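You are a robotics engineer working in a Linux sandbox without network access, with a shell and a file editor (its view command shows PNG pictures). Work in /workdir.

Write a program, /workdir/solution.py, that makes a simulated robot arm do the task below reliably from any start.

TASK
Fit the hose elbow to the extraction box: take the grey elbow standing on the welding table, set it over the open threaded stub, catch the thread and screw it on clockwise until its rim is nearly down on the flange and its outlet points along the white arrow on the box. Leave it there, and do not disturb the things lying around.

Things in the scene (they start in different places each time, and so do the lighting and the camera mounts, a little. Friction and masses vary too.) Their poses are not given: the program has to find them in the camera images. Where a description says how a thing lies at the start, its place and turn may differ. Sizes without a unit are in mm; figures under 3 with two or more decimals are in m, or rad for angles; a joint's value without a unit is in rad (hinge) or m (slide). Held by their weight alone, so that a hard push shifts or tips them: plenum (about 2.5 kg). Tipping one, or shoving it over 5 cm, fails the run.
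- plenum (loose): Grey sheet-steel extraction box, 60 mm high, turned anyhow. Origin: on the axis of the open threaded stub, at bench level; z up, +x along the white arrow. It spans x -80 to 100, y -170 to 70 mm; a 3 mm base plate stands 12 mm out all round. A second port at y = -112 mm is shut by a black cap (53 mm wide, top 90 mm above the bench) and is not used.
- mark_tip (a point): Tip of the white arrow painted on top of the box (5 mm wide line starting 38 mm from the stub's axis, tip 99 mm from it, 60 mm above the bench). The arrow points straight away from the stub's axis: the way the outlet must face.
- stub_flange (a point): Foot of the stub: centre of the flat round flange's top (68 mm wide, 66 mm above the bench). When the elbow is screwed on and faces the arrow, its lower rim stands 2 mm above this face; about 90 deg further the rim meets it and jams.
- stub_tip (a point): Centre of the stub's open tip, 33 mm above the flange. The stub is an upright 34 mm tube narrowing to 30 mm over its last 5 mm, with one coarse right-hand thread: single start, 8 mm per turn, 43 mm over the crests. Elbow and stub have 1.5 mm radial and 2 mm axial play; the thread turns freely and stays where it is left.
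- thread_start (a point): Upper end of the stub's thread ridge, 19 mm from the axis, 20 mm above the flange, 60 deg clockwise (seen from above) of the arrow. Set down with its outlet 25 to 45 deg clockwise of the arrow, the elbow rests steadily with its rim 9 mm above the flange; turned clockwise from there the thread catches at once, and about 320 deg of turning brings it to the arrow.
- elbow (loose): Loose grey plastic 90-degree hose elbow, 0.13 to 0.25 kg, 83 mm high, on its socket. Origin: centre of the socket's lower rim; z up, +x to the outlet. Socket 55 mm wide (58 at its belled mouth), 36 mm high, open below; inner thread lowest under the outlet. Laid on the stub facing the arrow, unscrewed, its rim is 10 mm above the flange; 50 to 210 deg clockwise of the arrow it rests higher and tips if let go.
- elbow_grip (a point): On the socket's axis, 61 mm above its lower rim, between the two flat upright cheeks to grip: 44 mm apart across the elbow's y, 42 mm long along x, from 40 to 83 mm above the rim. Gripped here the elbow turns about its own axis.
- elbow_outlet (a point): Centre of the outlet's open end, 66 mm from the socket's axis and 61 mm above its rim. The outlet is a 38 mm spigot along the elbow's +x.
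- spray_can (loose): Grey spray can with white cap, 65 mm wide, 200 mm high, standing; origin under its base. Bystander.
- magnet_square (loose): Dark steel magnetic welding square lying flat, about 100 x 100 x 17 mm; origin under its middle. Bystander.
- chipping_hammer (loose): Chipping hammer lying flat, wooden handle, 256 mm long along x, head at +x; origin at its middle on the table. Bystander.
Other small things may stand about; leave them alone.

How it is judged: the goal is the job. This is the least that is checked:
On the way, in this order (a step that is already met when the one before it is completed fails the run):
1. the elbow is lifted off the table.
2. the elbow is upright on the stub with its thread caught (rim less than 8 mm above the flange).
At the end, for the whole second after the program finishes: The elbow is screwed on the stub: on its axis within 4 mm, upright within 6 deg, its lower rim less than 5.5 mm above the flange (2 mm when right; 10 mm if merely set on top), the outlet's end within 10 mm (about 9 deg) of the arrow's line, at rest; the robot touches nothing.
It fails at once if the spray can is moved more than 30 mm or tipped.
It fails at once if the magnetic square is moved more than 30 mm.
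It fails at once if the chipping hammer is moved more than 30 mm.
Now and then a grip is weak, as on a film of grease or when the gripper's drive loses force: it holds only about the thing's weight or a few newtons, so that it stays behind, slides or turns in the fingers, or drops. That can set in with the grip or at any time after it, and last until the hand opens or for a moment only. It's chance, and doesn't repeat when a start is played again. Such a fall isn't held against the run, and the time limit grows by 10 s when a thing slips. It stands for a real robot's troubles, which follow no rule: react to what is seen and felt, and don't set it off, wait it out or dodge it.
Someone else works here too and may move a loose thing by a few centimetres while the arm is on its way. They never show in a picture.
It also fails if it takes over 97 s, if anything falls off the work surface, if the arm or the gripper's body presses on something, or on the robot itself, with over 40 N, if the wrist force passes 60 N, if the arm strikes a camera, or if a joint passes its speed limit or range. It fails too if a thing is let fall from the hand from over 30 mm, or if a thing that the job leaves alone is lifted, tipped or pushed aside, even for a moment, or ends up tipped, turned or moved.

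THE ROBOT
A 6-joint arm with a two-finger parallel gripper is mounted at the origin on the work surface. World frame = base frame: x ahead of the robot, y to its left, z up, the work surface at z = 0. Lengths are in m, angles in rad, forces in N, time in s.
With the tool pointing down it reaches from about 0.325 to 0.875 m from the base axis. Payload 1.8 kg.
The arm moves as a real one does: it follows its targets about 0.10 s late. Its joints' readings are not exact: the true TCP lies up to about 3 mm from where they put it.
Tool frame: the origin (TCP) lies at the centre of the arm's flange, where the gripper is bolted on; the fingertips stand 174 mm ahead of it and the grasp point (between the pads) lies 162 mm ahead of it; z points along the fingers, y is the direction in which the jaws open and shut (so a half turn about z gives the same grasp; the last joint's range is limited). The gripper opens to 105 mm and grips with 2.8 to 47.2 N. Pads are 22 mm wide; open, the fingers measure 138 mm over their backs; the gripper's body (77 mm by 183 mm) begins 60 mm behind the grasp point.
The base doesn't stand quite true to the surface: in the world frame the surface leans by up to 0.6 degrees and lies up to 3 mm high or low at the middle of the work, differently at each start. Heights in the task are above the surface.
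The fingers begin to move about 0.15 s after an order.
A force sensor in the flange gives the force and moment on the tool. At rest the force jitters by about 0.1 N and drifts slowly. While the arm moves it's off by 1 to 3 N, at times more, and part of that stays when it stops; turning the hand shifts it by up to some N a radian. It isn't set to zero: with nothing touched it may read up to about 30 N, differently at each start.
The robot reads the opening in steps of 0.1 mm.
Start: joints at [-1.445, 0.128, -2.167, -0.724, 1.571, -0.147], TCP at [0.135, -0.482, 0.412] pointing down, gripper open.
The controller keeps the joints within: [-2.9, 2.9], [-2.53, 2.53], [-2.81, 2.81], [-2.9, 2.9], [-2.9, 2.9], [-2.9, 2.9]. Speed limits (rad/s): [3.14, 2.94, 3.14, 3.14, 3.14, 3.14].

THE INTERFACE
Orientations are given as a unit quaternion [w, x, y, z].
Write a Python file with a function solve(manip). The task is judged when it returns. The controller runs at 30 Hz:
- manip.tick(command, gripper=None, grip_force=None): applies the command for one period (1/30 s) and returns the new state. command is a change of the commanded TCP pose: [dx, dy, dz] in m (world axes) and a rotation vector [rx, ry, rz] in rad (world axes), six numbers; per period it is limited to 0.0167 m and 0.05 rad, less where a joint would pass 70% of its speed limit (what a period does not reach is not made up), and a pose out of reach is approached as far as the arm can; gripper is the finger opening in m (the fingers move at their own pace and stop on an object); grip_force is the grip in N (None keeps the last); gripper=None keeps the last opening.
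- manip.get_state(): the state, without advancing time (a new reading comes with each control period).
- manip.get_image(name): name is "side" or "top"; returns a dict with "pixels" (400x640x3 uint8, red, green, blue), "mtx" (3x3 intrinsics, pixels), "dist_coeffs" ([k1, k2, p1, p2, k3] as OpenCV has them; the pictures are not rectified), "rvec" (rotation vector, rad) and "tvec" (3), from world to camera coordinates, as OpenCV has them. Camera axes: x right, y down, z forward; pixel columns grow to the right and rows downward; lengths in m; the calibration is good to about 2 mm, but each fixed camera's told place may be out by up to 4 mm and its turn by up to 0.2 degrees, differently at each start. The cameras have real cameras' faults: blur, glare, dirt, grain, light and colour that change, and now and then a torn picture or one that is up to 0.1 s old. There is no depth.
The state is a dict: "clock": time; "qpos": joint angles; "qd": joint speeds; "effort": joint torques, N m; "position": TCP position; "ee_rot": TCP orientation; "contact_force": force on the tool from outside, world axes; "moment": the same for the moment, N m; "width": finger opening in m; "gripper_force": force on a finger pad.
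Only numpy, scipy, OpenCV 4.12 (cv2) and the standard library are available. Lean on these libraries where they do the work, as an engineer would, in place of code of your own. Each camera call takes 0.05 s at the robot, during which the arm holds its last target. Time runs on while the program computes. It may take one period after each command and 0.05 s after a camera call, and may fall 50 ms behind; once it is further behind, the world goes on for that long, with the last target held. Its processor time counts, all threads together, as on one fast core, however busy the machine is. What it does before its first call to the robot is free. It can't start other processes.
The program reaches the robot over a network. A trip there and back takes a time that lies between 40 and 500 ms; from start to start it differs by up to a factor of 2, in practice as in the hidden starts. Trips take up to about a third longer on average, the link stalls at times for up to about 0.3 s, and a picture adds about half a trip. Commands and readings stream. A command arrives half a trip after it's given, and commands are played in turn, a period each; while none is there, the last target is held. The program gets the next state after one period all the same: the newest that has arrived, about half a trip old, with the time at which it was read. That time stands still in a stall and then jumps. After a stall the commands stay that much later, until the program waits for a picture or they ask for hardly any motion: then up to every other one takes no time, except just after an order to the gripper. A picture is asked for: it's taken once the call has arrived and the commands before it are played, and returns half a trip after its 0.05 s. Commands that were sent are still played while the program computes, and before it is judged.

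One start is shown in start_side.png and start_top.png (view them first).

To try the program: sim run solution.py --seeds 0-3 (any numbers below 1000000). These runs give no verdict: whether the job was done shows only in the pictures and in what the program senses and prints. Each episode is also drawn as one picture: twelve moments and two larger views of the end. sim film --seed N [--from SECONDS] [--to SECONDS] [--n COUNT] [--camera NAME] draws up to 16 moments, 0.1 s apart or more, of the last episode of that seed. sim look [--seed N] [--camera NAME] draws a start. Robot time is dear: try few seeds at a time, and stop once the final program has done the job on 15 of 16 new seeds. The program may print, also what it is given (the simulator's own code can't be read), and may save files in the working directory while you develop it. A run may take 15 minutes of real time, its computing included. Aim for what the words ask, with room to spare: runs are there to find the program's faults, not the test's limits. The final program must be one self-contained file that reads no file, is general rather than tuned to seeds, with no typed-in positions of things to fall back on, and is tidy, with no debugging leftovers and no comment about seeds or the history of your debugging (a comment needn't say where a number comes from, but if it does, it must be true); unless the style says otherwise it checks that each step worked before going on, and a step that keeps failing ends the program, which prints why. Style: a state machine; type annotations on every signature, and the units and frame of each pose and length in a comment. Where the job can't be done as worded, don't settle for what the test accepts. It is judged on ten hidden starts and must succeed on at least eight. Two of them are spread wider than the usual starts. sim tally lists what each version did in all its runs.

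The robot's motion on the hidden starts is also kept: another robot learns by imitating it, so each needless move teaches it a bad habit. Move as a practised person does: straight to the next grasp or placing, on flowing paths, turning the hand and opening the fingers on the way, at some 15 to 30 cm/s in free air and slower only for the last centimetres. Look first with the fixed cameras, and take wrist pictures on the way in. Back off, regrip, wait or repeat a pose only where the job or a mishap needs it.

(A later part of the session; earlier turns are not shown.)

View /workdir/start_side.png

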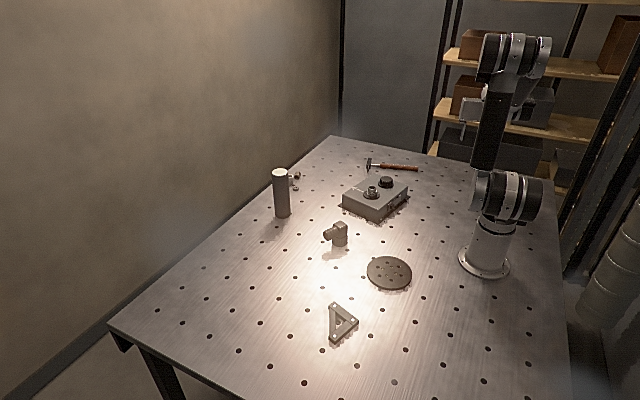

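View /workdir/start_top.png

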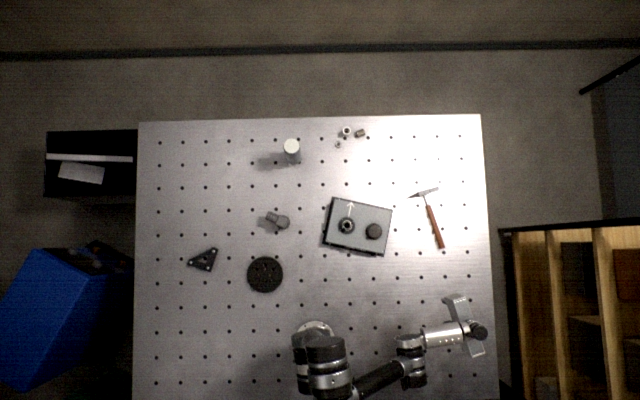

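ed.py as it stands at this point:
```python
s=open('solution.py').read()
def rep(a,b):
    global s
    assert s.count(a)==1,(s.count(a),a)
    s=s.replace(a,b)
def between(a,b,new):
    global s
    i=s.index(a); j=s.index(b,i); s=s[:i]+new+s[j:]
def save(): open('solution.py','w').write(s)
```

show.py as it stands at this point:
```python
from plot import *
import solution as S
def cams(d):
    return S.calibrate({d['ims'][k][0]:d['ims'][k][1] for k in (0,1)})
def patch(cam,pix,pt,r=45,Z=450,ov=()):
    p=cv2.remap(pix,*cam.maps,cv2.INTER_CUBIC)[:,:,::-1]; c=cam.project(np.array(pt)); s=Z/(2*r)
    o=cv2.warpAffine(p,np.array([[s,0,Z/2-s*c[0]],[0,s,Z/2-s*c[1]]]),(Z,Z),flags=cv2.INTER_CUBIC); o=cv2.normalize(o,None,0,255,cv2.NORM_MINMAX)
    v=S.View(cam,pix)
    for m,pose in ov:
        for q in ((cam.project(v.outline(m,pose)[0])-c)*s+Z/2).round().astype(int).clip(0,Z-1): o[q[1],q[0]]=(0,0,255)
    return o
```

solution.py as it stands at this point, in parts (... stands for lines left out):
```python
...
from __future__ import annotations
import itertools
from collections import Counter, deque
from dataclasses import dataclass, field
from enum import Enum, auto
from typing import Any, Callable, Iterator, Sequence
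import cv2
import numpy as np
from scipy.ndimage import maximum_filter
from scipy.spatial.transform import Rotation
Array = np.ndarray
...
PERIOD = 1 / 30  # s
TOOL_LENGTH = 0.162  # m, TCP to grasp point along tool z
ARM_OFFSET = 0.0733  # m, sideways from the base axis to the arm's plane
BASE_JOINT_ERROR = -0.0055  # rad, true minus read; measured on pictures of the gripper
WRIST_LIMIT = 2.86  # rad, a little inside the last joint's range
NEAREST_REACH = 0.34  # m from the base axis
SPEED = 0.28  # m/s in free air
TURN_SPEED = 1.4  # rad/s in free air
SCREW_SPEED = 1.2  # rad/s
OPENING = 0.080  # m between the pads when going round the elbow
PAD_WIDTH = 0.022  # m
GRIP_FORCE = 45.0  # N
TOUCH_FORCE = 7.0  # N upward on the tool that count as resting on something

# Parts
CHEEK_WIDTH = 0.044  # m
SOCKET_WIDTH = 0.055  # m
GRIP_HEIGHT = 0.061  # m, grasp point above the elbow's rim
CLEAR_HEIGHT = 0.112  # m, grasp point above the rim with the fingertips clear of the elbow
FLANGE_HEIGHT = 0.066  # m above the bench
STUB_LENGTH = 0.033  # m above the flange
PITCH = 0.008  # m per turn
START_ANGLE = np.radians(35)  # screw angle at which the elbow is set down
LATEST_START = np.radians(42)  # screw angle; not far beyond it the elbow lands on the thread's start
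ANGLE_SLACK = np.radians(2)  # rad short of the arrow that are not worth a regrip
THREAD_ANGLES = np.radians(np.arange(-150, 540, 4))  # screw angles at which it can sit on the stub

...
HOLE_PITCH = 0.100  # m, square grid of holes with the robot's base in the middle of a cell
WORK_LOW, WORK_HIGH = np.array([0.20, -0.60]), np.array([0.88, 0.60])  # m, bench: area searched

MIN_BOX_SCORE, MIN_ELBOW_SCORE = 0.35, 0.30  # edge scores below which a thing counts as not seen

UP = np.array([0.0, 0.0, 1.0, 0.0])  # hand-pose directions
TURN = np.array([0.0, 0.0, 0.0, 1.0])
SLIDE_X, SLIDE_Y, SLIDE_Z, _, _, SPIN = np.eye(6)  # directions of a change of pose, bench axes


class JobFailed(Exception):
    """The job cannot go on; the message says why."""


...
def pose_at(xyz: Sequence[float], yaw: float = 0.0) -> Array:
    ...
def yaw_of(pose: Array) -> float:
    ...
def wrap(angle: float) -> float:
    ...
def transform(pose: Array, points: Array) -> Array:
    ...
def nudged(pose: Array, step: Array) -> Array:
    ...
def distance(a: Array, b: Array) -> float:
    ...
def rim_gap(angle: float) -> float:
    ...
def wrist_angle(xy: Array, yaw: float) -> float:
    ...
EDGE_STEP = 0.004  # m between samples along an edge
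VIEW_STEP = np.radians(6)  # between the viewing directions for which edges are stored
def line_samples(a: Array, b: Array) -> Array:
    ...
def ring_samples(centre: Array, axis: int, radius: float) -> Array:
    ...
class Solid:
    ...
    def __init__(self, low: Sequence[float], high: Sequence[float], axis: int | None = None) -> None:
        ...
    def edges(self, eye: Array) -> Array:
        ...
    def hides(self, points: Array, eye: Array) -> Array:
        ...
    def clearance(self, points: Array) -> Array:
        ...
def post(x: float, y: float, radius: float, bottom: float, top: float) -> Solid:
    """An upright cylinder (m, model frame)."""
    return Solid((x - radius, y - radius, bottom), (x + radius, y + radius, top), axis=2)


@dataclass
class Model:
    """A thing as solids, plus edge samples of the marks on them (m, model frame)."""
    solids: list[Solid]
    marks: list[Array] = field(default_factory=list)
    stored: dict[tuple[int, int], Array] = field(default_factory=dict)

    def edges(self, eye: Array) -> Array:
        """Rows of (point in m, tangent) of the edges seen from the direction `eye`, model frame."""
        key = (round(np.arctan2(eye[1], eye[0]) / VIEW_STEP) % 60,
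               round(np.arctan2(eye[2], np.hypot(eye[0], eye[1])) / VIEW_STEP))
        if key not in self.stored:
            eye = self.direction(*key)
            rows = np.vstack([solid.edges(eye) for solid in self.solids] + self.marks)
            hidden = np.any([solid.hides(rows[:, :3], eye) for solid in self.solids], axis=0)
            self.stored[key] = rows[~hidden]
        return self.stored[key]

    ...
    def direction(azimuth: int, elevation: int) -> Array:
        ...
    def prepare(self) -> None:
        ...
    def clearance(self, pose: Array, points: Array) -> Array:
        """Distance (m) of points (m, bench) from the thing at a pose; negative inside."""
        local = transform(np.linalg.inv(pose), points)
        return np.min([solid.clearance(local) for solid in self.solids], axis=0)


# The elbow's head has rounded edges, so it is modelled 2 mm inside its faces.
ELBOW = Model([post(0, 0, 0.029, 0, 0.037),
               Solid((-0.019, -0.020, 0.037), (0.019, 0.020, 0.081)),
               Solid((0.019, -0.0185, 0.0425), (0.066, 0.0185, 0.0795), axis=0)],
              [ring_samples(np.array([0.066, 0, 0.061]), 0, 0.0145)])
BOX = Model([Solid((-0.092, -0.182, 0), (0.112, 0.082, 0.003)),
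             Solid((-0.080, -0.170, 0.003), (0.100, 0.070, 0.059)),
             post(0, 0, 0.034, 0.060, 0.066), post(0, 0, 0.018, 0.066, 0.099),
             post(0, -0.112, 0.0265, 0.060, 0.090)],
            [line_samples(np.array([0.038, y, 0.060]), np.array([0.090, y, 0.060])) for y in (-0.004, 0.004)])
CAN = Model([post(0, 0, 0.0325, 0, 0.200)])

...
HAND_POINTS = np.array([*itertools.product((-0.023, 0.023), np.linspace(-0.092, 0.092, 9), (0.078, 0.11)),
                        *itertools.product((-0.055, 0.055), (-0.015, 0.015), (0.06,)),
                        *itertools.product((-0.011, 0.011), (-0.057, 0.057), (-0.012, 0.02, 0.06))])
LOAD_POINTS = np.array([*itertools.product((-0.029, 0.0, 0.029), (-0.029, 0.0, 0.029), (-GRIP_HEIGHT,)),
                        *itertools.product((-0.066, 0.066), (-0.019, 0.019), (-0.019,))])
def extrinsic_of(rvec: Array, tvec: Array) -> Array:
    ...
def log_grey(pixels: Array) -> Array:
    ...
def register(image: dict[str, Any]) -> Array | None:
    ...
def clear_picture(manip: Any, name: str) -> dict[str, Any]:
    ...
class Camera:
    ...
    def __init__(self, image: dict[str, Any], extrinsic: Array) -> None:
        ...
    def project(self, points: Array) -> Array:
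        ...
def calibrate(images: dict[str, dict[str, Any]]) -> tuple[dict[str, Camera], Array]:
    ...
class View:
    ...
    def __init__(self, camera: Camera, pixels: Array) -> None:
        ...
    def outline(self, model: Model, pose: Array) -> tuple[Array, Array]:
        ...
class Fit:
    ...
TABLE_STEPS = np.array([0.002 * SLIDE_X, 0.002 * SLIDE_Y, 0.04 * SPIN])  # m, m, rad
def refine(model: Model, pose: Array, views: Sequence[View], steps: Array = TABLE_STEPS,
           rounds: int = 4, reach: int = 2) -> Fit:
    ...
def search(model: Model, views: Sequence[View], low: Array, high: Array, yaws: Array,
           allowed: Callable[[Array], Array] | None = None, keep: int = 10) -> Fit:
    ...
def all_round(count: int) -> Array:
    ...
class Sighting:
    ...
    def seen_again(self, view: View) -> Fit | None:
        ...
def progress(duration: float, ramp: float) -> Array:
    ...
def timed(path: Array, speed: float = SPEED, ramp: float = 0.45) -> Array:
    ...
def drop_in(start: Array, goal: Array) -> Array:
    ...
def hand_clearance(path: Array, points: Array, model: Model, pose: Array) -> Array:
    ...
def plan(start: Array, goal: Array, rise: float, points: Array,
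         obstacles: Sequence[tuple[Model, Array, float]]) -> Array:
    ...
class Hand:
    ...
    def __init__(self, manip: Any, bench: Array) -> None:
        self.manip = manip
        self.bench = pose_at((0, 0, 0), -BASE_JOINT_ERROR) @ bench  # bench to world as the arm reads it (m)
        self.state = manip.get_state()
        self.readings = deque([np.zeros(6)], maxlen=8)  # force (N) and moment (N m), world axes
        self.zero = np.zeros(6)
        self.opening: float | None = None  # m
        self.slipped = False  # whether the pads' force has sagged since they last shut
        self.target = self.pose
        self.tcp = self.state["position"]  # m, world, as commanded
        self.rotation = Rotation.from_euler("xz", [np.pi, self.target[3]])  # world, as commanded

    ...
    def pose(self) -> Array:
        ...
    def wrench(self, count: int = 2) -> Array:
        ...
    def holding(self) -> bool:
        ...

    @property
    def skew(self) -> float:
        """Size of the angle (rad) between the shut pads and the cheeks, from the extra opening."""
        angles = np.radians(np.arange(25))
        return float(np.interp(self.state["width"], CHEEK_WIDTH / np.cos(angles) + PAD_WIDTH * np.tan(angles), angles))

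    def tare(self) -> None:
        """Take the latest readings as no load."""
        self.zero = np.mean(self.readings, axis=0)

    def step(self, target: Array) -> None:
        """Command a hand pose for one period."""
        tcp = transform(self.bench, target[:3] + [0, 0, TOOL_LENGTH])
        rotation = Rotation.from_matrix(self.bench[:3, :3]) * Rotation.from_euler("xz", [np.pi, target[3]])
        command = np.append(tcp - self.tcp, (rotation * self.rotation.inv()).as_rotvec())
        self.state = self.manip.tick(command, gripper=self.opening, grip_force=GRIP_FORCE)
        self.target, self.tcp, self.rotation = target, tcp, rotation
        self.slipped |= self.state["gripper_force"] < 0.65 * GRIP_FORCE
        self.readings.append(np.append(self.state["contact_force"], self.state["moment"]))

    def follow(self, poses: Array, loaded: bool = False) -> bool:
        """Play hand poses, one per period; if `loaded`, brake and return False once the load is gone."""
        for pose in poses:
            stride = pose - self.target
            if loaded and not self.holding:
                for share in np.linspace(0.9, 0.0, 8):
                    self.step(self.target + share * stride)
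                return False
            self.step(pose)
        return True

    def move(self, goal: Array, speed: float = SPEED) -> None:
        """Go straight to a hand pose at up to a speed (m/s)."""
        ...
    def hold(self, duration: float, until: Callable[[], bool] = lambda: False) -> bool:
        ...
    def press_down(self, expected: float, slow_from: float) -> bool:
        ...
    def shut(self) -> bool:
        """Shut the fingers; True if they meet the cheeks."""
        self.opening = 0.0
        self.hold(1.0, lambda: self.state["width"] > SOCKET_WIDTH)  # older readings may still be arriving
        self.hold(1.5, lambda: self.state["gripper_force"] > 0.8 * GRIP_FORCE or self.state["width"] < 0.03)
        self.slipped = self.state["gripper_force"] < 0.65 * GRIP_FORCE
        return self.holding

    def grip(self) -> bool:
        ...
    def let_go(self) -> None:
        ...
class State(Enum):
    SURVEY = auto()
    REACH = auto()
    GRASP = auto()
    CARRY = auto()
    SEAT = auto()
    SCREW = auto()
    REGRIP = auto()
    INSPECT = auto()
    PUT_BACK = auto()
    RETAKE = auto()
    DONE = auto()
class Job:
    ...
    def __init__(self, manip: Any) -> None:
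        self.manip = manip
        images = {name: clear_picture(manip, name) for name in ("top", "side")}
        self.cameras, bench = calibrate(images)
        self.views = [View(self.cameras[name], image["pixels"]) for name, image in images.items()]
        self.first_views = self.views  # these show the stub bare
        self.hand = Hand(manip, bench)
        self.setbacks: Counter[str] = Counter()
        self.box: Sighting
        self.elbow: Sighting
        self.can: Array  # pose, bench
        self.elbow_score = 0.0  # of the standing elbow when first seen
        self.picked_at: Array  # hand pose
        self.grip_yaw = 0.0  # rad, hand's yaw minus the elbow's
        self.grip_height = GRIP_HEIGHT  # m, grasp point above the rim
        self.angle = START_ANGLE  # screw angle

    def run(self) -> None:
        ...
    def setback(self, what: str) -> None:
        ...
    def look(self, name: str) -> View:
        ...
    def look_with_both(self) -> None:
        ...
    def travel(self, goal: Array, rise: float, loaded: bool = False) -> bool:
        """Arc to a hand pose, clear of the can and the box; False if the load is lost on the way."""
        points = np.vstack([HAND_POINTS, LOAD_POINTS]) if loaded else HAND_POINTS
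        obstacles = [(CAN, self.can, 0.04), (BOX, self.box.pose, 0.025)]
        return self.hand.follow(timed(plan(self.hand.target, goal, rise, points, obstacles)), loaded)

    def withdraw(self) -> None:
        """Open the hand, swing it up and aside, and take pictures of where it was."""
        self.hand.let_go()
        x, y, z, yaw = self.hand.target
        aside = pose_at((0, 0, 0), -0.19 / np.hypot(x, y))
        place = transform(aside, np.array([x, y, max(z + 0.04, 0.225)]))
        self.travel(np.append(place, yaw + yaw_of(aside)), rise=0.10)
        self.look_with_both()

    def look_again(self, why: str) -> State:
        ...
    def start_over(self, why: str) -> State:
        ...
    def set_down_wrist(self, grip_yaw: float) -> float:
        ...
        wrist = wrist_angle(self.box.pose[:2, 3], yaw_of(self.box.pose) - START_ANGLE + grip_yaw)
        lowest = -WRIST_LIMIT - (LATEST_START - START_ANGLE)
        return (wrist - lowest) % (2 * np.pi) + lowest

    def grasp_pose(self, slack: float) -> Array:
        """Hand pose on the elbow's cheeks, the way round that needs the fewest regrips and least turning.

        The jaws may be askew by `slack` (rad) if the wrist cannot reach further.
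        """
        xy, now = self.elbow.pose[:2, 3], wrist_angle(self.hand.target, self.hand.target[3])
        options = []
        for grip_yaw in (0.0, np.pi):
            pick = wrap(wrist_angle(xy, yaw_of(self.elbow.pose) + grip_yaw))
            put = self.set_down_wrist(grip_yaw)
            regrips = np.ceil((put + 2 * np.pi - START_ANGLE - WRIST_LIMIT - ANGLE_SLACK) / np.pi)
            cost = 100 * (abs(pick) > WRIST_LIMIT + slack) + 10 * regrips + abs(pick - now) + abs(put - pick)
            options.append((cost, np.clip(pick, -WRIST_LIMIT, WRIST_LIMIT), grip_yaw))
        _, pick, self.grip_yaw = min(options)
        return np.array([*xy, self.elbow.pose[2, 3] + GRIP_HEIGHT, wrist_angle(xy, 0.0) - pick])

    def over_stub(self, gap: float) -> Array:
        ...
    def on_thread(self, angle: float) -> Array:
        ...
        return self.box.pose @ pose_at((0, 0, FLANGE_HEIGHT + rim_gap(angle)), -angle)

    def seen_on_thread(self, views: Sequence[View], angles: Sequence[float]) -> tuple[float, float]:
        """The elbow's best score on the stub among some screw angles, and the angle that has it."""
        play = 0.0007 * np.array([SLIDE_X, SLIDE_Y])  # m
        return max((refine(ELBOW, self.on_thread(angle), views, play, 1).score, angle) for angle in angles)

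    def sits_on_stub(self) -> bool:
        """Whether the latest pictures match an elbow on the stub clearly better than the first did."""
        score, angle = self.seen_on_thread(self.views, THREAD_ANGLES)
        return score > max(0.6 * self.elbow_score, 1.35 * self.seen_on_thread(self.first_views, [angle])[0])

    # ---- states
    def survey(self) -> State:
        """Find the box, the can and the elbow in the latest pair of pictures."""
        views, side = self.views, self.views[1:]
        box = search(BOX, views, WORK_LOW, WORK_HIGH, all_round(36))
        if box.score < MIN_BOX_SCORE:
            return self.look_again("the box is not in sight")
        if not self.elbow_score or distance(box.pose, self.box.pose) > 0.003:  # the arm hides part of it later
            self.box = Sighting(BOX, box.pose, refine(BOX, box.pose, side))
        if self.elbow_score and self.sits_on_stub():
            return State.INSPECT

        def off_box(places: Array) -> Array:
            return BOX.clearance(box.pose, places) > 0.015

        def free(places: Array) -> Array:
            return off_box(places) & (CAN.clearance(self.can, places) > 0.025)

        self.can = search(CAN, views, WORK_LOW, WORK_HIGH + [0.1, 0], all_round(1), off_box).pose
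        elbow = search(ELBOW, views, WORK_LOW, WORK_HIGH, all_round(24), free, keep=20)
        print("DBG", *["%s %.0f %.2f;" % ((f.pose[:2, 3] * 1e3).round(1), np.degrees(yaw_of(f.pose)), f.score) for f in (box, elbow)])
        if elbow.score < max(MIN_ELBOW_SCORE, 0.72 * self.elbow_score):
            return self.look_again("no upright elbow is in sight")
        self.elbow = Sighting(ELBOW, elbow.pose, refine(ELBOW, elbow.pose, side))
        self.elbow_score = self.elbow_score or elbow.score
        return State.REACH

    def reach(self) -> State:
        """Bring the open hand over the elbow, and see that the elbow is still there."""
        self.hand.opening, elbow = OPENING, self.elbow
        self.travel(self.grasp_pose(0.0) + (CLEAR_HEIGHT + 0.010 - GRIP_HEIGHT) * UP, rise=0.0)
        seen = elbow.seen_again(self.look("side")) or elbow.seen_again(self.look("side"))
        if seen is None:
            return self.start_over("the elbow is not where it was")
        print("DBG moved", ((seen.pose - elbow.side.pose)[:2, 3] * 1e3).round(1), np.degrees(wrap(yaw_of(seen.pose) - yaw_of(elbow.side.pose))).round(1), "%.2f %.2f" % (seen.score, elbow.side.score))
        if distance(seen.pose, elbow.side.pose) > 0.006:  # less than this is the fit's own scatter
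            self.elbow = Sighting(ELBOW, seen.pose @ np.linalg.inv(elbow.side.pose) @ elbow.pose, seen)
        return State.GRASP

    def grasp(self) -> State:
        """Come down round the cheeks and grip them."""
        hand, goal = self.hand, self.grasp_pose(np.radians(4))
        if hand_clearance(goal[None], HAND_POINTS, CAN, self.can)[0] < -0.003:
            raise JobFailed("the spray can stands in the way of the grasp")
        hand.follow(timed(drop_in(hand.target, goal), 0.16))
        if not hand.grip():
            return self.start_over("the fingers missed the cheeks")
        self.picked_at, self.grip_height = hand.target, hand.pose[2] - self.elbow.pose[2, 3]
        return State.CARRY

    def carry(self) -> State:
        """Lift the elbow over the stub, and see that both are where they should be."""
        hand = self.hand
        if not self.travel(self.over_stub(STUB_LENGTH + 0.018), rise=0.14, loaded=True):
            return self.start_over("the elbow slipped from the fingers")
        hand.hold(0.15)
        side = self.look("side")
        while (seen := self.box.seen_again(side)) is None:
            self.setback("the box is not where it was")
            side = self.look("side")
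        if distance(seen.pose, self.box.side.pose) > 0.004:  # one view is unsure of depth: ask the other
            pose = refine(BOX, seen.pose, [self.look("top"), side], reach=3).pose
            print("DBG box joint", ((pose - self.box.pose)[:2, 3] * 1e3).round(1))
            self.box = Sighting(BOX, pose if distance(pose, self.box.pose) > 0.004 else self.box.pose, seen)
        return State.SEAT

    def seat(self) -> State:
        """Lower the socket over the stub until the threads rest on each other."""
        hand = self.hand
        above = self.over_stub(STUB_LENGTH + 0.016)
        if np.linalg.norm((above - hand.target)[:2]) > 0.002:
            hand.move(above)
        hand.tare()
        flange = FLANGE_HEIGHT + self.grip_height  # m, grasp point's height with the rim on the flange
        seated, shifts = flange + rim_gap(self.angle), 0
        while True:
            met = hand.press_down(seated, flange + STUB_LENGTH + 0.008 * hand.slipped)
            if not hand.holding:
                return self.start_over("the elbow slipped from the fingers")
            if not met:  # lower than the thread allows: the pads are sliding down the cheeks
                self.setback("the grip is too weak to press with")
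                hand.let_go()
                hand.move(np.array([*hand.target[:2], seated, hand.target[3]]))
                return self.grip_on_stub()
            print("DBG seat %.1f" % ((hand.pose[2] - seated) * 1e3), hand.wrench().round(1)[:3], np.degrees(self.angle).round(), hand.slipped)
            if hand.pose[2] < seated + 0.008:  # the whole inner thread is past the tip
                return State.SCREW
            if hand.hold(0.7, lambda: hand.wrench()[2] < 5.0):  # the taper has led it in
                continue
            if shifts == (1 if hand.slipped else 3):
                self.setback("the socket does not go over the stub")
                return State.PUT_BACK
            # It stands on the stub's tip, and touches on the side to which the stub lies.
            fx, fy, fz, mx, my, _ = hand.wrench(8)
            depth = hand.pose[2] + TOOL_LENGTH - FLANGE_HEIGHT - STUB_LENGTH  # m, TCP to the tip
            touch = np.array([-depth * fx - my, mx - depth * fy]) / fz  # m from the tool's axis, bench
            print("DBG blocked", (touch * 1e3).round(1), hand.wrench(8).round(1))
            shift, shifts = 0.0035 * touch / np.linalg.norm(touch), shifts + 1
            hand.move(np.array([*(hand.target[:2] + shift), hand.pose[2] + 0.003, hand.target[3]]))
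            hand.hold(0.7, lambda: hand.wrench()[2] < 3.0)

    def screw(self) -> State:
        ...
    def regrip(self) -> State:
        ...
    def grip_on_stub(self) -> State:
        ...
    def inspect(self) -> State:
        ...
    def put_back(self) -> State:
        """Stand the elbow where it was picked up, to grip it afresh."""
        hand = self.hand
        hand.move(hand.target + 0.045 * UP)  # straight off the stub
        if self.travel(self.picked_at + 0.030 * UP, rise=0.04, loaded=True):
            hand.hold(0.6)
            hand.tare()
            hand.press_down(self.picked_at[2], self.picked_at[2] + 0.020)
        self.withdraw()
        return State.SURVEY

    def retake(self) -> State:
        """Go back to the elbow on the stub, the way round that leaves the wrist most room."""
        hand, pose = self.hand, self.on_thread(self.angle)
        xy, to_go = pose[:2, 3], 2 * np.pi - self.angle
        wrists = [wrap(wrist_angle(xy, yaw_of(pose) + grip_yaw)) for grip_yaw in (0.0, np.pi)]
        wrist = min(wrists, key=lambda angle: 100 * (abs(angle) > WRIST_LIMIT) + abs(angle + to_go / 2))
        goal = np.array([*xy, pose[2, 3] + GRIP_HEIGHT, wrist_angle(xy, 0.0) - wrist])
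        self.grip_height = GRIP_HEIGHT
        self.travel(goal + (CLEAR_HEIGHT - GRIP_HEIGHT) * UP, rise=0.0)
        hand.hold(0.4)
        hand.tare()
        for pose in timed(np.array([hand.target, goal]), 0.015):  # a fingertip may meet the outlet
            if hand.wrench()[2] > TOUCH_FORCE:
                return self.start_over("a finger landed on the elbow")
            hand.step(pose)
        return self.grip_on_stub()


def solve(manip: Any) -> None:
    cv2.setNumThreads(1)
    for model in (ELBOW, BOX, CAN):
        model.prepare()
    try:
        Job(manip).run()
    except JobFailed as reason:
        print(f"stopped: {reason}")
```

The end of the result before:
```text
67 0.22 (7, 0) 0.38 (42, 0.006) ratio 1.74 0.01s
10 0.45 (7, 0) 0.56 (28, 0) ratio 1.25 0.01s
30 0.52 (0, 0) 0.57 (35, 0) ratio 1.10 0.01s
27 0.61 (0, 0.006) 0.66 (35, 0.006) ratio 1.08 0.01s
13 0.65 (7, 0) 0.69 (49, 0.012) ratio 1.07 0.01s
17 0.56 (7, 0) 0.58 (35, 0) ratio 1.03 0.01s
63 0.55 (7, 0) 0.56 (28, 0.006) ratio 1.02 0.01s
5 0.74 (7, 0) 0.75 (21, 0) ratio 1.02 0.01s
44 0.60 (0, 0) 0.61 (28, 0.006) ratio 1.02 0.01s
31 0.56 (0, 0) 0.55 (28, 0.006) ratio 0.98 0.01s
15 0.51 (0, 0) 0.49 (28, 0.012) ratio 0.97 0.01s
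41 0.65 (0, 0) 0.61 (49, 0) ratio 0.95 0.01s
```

```bash
cd /workdir; python3 - <<'E'
from ed import *
import ed
rep('''                hand.move(np.array([*hand.target[:2], seated, hand.target[3]]))
''','')
rep('''        if np.linalg.norm((above - hand.target)[:2]) > 0.002:
''','''        if np.linalg.norm((above - hand.target)[:2]) > 0.002 or abs(above[3] - hand.target[3]) > 0.02:
''')
rep("        self.elbow_score = 0.0  # of the standing elbow when first seen\n","        self.first_scores: Array | None = None  # of the elbow when first seen: both cameras, side camera\n")
rep("max(0.6 * self.elbow_score,","max(0.6 * self.first_scores[0],")
rep("        if not self.elbow_score or distance","        first = self.first_scores is None\n        if first or distance")
rep("if self.elbow_score and self.sits","if not first and self.sits")
between("        if elbow.score < max(MIN","        return State.REACH",'''        from_side = refine(ELBOW, elbow.pose, side)
        scores = np.array([elbow.score, from_side.score])
        if elbow.score < MIN_ELBOW_SCORE or not (first or all(scores > 0.72 * self.first_scores)):
            return self.look_again("no upright elbow is in sight")
        if first:
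            self.first_scores = scores
        self.elbow = Sighting(ELBOW, elbow.pose, from_side)
''')
rep("            return off_box(places) & (CAN.clearance(self.can, places) > 0.025)",
"""            reachable = np.linalg.norm(places, axis=-1) > NEAREST_REACH - 0.02
            return reachable & off_box(places) & (CAN.clearance(self.can, places) > 0.025)""")
rep("    def sits_on_stub",'''    def swing_in_hand(self, view: View, margin: float) -> tuple[float, float]:
        """How far the held elbow has swung outlet down (rad) and slid (m) between the pads.

        Both are zero unless a swung pose scores `margin` times better than any upright one.
        """
        grasp = pose_at(self.hand.target[:3], self.hand.target[3] - self.grip_yaw)
        play = 0.001 * np.array([SLIDE_X, SLIDE_Z])  # m
        fits = []
        for swing, slide in itertools.product(np.radians([0, 7, 21, 28, 35, 42, 49]), (0, 0.006, 0.012, 0.018)):
            pose = grasp @ nudged(np.eye(4), swing * TIP_Y) @ pose_at((0, 0, -self.grip_height - slide))
            swung = swing > np.radians(15)
            score = refine(ELBOW, pose, [view], play, 1).score
            fits.append((score / margin, swing, slide) if swung else (score, 0.0, 0.0))
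        print("DBG swing %.2f" % (margin * max(f[0] for f in fits if f[1]) / max(f[0] for f in fits if not f[1])), np.round(max(f for f in fits if f[1]), 3))
        return max(fits)[1:]

    def sits_on_stub''')
rep("SLIDE_Z, _, _, SPIN","SLIDE_Z, _, TIP_Y, SPIN")
rep("        self.angle = START_ANGLE  # screw angle\n","        self.swing, self.slide = 0.0, 0.0  # rad and m, of the elbow between the pads\n        self.angle = START_ANGLE  # screw angle\n")
rep('''self.box.pose, seen)
        return State.SEAT''','''self.box.pose, seen)
        self.swing, self.slide = self.swing_in_hand(side, 1.2 if hand.slipped else 1.4)
        if self.swing:
            self.setback("the elbow has swung in the fingers")
            return State.PUT_BACK
        return State.SEAT''')
between("        hand.move(hand.target + 0.045 * UP)","    def retake",'''        if self.swing:  # it would fall over if let go: its rim is dragged on the table to right it
            arm, lean = np.hypot(SOCKET_WIDTH / 2, GRIP_HEIGHT), np.arctan2(SOCKET_WIDTH / 2, GRIP_HEIGHT)  # m, rad
            back = arm * (np.sin(lean) + np.sin(self.swing - lean)) + 0.010  # m
            outlet = self.picked_at[3] - self.grip_yaw  # rad, bench
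            end = self.picked_at + (self.slide - 0.002) * UP
            start = end + [back * np.cos(outlet), back * np.sin(outlet), arm - GRIP_HEIGHT + 0.005, 0]
            if self.travel(start + 0.015 * UP, rise=0.03, loaded=True):
                hand.move(start, 0.05)
                hand.grip_force = LIGHT_GRIP
                hand.move(end, 0.05)
        else:
            hand.move(hand.target + 0.045 * UP)  # straight off the stub
            if self.travel(self.picked_at + 0.030 * UP, rise=0.04, loaded=True):
                hand.hold(0.6)
                hand.tare()
                hand.press_down(self.picked_at[2], self.picked_at[2] + 0.020)
        self.withdraw()
        return State.SURVEY

''')
rep("grip_force=GRIP_FORCE)","grip_force=self.grip_force)")
rep("        self.opening: float | None = None  # m\n","        self.opening: float | None = None  # m\n        self.grip_force = GRIP_FORCE  # N\n")
rep("        self.opening = 0.0\n","        self.opening, self.grip_force = 0.0, GRIP_FORCE\n")
rep("GRIP_FORCE = 45.0  # N\n","GRIP_FORCE = 45.0  # N\nLIGHT_GRIP = 5.0  # N, lets the elbow turn between the pads\n")
save()
E
. ./t.sh; t 35 "weak('carry')"
t 0-7 "weak('carry')
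_wrap(Job,'seat',lambda o,j:State.DONE)
_wrap(Job,'reach',lambda o,j:o(j) if _first('r') else State.DONE)" | grep -v -e peaks -e 'screwed on'
```

```text
=== weak('carry')
seed 35: ran (23.51 s, 3.68 s of it while the program computed)
  peaks : {'wrist_N': 5.17, 'joint_speed': 0.56}; upsets: ['elbow was moved 22 mm at 3.9 s']
    0.0 DBG [ 581.  -221.5] 36 1.21; [563.8 145.8] -128 0.47;
    9.1 DBG swing 1.90 [0.353 0.733 0.   ]
    9.1 the elbow has swung in the fingers
    9.1 put_back
    15.8 DBG [ 580.8 -221.7] 36 1.12; [650.  -79.5] -63 0.39;
    15.8 no upright elbow is in sight
    15.8 DBG [ 580.8 -221.7] 36 1.11; [647.3 -86.2] 180 0.35;
    15.8 no upright elbow is in sight
    15.8 DBG [ 580.8 -221.5] 36 1.12; [646.8 -86. ] 180 0.36;
    15.8 no upright elbow is in sight
    15.8 DBG [ 580.8 -221.7] 36 1.12; [650.5 -86. ] -64 0.37;
    15.8 stopped: no upright elbow is in sight (4 times)
    log 72
=== weak('carry')
_wrap(Job,'seat',lambda o,j:State.DONE)
_wrap(Job,'reach',lambda o,j:o(j) if _first('r') else State.DONE)
seed 0: ran (11.82 s, 0.78 s of it while the program computed)
    0.0 DBG [ 607.3 -125.2] -39 1.22; [544.3 426. ] -137 0.58;
    10.1 DBG swing 0.78 [0.412 0.611 0.   ]
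    log 76
seed 1: ran (11.29 s, 0.81 s of it while the program computed)
    0.0 DBG [579.5   1. ] 36 1.04; [531.5 184.5] -144 0.73;
    9.1 DBG box joint [ 2.8 -3.8]
    9.1 DBG swing 0.48 [0.207 0.367 0.   ]
    log 75
seed 2: ran (11.71 s, 0.76 s of it while the program computed)
    0.0 DBG [454.8 -65.5] -33 1.21; [482.8 367.5] -78 0.74;
    9.8 DBG swing 1.09 [0.592 0.611 0.   ]
    log 73
seed 3: ran (11.72 s, 0.77 s of it while the program computed)
    0.0 DBG [ 558.8 -196.7] 7 1.18; [480.8 266. ] 139 0.75;
    9.8 DBG swing 0.67 [0.231 0.733 0.012]
    log 74
seed 4: ran (12.0 s, 0.72 s of it while the program computed)
    0.0 DBG [ 557.3 -194.5] -34 1.10; [533.8 190.8] 107 0.53;
    10.1 DBG swing 1.10 [0.452 0.489 0.   ]
    log 77
seed 5: ran (13.09 s, 0.78 s of it while the program computed)
    0.0 DBG [464.5 -36.5] -17 1.21; [390.5 281. ] 69 0.78;
    11.1 DBG swing 1.08 [0.515 0.367 0.012]
    log 79
seed 6: ran (11.88 s, 0.75 s of it while the program computed)
    0.0 DBG [ 573.5 -196.2] -11 1.10; [660.8 260.8] -172 0.66;
    9.9 DBG swing 0.63 [0.288 0.489 0.006]
    log 78
seed 7: ran (11.87 s, 0.78 s of it while the program computed)
    0.0 DBG [567.  -76.2] -22 1.20; [499.3 383.5] 109 0.71;
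    10.2 DBG swing 0.73 [0.429 0.367 0.   ]
    log 80
8 run
```

```bash
cd /workdir; python3 plot.py 72 9.5 16; python3 - <<'E'
from show import *
d=L(72); C,b=cams(d)
cv2.imwrite('b.png',np.hstack([patch(C[n],im['pixels'],(.57,.16,.04),r=45,Z=450) for n,im,_,_ in (d['ims'][2],d['ims'][-2],d['ims'][-1])]))
E
```

View /workdir/a.png

View /workdir/b.png

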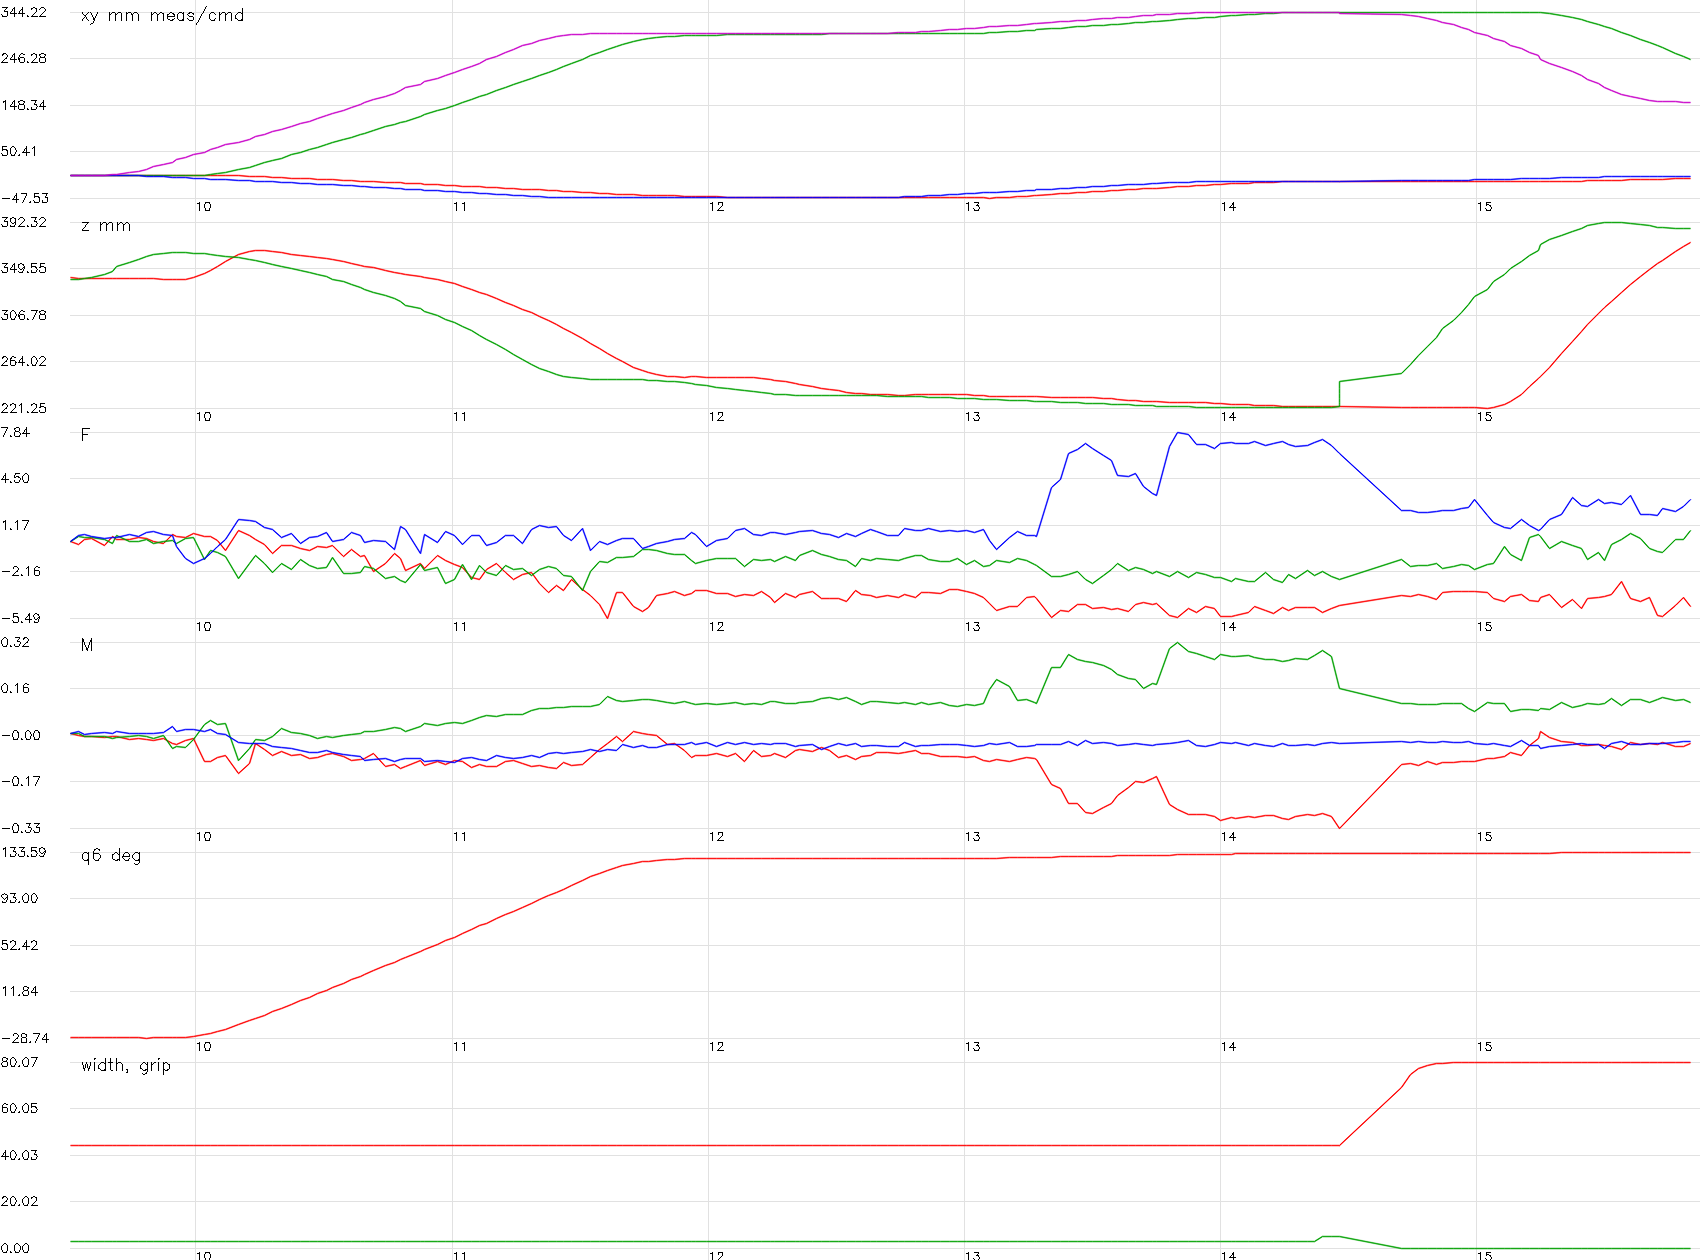

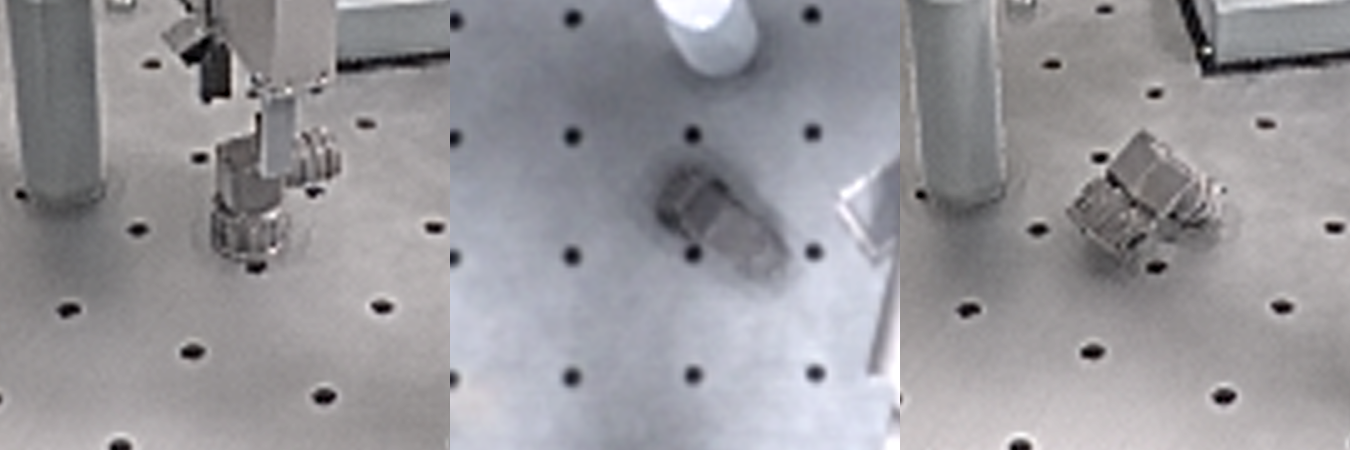

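```bash
cd /workdir; python3 - <<'E'
from ed import *
import ed
rep("LIGHT_GRIP = 5.0  # N, lets the elbow turn between the pads\n","")
rep("grip_force=self.grip_force)","grip_force=GRIP_FORCE)")
rep("        self.grip_force = GRIP_FORCE  # N\n","        self.lean, self.wanted_lean = 0.0, 0.0  # rad, of the tool's top towards its +x, about the grasp point\n")
rep("self.opening, self.grip_force = 0.0, GRIP_FORCE","self.opening = 0.0")
rep("SCREW_SPEED =","LEAN_SPEED = 0.45  # rad/s\nSCREW_SPEED =")
rep("STUB_LENGTH =","TIPPED_ANGLE = np.radians(48.6)  # rad, lean of an elbow that has toppled onto its outlet\nSTUB_LENGTH =")
rep('''    """A thing as solids, plus edge samples of the marks on them (m, model frame)."""''','''    """A thing as solids, plus edge samples of the marks on them (m, model frame).

    For a thing that does not stand upright, `rest` takes these to the upright frame its poses refer to.
    """''')
rep("    stored: dict","    rest: Array = field(default_factory=lambda: np.eye(4))\n    stored: dict")
rep("            eye = self.direction(*key)\n","            eye = self.direction(*key) @ self.rest[:3, :3]\n")
rep("            self.stored[key] = rows[~hidden]","            points, tangents = np.hsplit(rows[~hidden], 2)\n            self.stored[key] = np.hstack([transform(self.rest, points), tangents @ self.rest[:3, :3].T])")
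rep("np.linalg.inv(pose), points)","np.linalg.inv(pose @ self.rest), points)")
rep("BOX = Model(",'''TIPPED_ELBOW = Model(ELBOW.solids, ELBOW.marks,  # its grasp point is as high as the upright one's
                     nudged(pose_at((0, 0, GRIP_HEIGHT)), TIPPED_ANGLE * TIP_Y) @ pose_at((0, 0, -GRIP_HEIGHT)))
BOX = Model(''')
rep("(ELBOW, BOX, CAN)","(ELBOW, TIPPED_ELBOW, BOX, CAN)")
between('''        """Command a hand pose for one period."""''',"        command = np.append",'''        """Command a hand pose for one period; the lean moves towards the wanted one meanwhile."""
        self.lean += np.clip(self.wanted_lean - self.lean, -LEAN_SPEED * PERIOD, LEAN_SPEED * PERIOD)
        rotation = (Rotation.from_matrix(self.bench[:3, :3])
                    * Rotation.from_euler("xyz", [np.pi, self.lean, target[3]]))
        tcp = transform(self.bench, target[:3]) - rotation.apply([0, 0, TOOL_LENGTH])
''')
rep("            self.step(pose)\n        return True\n","            self.step(pose)\n        while abs(self.wanted_lean - self.lean) > 1e-6:\n            self.step(self.target)\n        return True\n")
rep("    def tare(self)",'''    @property
    def outside(self) -> Array:
        """Points on the gripper at the wanted lean (m, from the grasp point, upright hand axes)."""
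        return Rotation.from_euler("y", self.wanted_lean).apply(HAND_POINTS)

    def tare(self)''')
rep("np.vstack([HAND_POINTS, LOAD_POINTS]) if loaded else HAND_POINTS","np.vstack([self.hand.outside, LOAD_POINTS]) if loaded else self.hand.outside")
rep("goal[None], HAND_POINTS","goal[None], hand.outside")
rep("        self.hand.let_go()\n        x, y, z","        self.hand.let_go()\n        self.hand.wanted_lean = 0.0\n        x, y, z")
rep('''        hand = self.hand
        if not self.travel(self.over_stub''','''        hand = self.hand
        hand.wanted_lean = 0.0
        if not self.travel(self.over_stub''')
rep('''        The jaws may be askew by `slack` (rad) if the wrist cannot reach further.
        """
''','''        The jaws may be askew by `slack` (rad) if the wrist cannot reach further. Sets the hand's lean too.
        """
        tipped = self.elbow.model is TIPPED_ELBOW
        limit = WRIST_LIMIT - 0.3 if tipped else WRIST_LIMIT + slack  # rad; leaning also turns the wrist
''')
rep("abs(pick) > WRIST_LIMIT + slack","abs(pick) > limit")
rep("        _, pick, self.grip_yaw = min(options)\n","        _, pick, self.grip_yaw = min(options)\n        self.hand.wanted_lean = tipped * TIPPED_ANGLE * np.cos(self.grip_yaw)\n")
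between("    def swing_in_hand","    def sits_on_stub",'''    def has_swung(self, view: View) -> bool:
        """Whether the held elbow clearly looks swung outlet down between the pads rather than upright."""
        grasp = pose_at(self.hand.target[:3], self.hand.target[3] - self.grip_yaw)
        play = 0.001 * np.array([SLIDE_X, SLIDE_Z])  # m

        def best_score(swings: Array) -> float:
            """Among swings (rad) and slides (m) between the pads."""
            poses = [grasp @ nudged(np.eye(4), swing * TIP_Y) @ pose_at((0, 0, -self.grip_height - slide))
                     for swing in swings for slide in (0, 0.006, 0.012, 0.018)]
            return max(refine(ELBOW, pose, [view], play, 1).score for pose in poses)

        margin = 1.2 if self.hand.slipped else 1.4
        return best_score(np.radians([21, 28, 35, 42, 49])) > margin * best_score(np.radians([0, 7]))

''')
rep("        self.swing, self.slide = 0.0, 0.0  # rad and m, of the elbow between the pads\n","")
rep("        self.swing, self.slide = self.swing_in_hand(side, 1.2 if hand.slipped else 1.4)\n        if self.swing:","        if self.has_swung(side):")
between("        if self.swing:  # it would fall","        self.withdraw()\n        return State.SURVEY\n\n    def retake",'''        hand.move(hand.target + max(self.over_stub(STUB_LENGTH + 0.018)[2] - hand.target[2], 0.0) * UP)
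        if self.travel(self.picked_at + 0.030 * UP, rise=0.04, loaded=True):
            hand.hold(0.6)
            hand.tare()
            hand.press_down(self.picked_at[2], self.picked_at[2] + 0.020)
''')
rep("Stand the elbow where it was picked up, to grip it afresh.","Lift the elbow off the stub and set it down where it was picked up, to grip it afresh.")
between("        elbow = search(ELBOW, views, WORK_LOW","        print(\"DBG\", *",'''        fits = [(model, search(model, views, WORK_LOW, WORK_HIGH, all_round(24), free, keep=20))
                for model in ([ELBOW] if first else [ELBOW, TIPPED_ELBOW])]
        model, elbow = max(fits, key=lambda pair: pair[1].score)
        print("DBG", [round(f.score, 2) for _, f in fits])
''')
rep("from_side = refine(ELBOW,","from_side = refine(model,")
rep("Sighting(ELBOW, elbow.pose, from_side)","Sighting(model, elbow.pose, from_side)")
rep("Sighting(ELBOW, seen.pose @","Sighting(elbow.model, seen.pose @")
rep("no upright elbow is in sight","the elbow is not in sight in a pose that can be gripped")
rep("self.box.side.pose) > 0.004","self.box.side.pose) > 0.006")
rep("distance(pose, self.box.pose) > 0.004","distance(pose, self.box.pose) > 0.007")
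rep("distance(box.pose, self.box.pose) > 0.003","distance(box.pose, self.box.pose) > 0.002")
save()
E
. ./t.sh; t 35 "weak('carry')"; t 27 "slack('carry',13,9,.047)"
```

```text
=== weak('carry')
seed 35: ran (65.38 s, 3.8 s of it while the program computed)
  peaks : {'wrist_N': 52.9, 'joint_speed': 0.7}; upsets: ['elbow was moved 22 mm at 3.9 s']
    0.0 DBG [0.47]
    0.0 DBG [ 581.  -221.5] 36 1.21; [563.8 145.8] -128 0.47;
    9.1 the elbow has swung in the fingers
    9.1 put_back
    16.4 DBG [0.33, 0.58]
    16.4 DBG [ 581.  -221.7] 36 1.11; [541.5  86.5] -130 0.58;
    25.8 DBG seat 14.2 [-4.9  4.   9.8] 35.0 True
    26.5 DBG blocked [-4.2 -0.7] [-6.3  4.4 20.2  0.9  1.4 -0. ]
    27.7 DBG seat 12.7 [-9.5  9.1 53.6] 35.0 True
    28.4 the socket does not go over the stub
    28.4 put_back
    34.0 DBG final felt 0.26 at 35.0 best 0.32 at 62 [-0.  0.]
    34.0 the elbow is not screwed to the arrow
    42.4 the fingers missed the cheeks
    43.9 DBG final felt 0.28 at 62.3 best 0.32 at -34 [ 0.2 -0.2]
    43.9 the elbow is not screwed to the arrow
    52.1 the fingers missed the cheeks
    53.6 DBG final felt 0.33 at -34.0 best 0.33 at -34 [-0.  0.]
    53.6 the elbow is not screwed to the arrow
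    61.1 the fingers missed the cheeks
    62.6 DBG final felt 0.33 at -34.0 best 0.33 at -34 [-0.  0.]
    62.6 stopped: the elbow is not screwed to the arrow (4 times)
    log 81
=== slack('carry',13,9,.047)
seed 27: ran (20.32 s, 4.86 s of it while the program computed)
  peaks : {'wrist_N': 3.58, 'joint_speed': 0.49}; upsets: ['elbow was moved 32 mm at 4.3 s']
    0.0 DBG [0.89]
    0.0 DBG [534.8 -60.7] -14 1.21; [592.5 152. ] 80 0.89;
    8.9 the elbow slipped from the fingers
    10.5 DBG [0.52, 0.54]
    10.5 DBG [534.8 -60.7] -14 0.99; [473.8 143.5] 103 0.54;
    10.5 the elbow is not in sight in a pose that can be gripped
    10.5 DBG [0.52, 0.55]
    10.5 DBG [534.8 -60.7] -14 0.99; [473.5 143.5] 102 0.55;
    10.5 the elbow is not in sight in a pose that can be gripped
    10.5 DBG [0.52, 0.55]
    10.5 DBG [534.8 -60.7] -14 1.00; [473.8 143.3] 102 0.55;
    10.5 the elbow is not in sight in a pose that can be gripped
    10.5 DBG [0.53, 0.56]
    10.5 DBG [534.8 -60.7] -14 1.00; [473.8 143.8] 103 0.56;
    10.5 stopped: the elbow is not in sight in a pose that can be gripped (4 times)
    log 82
```

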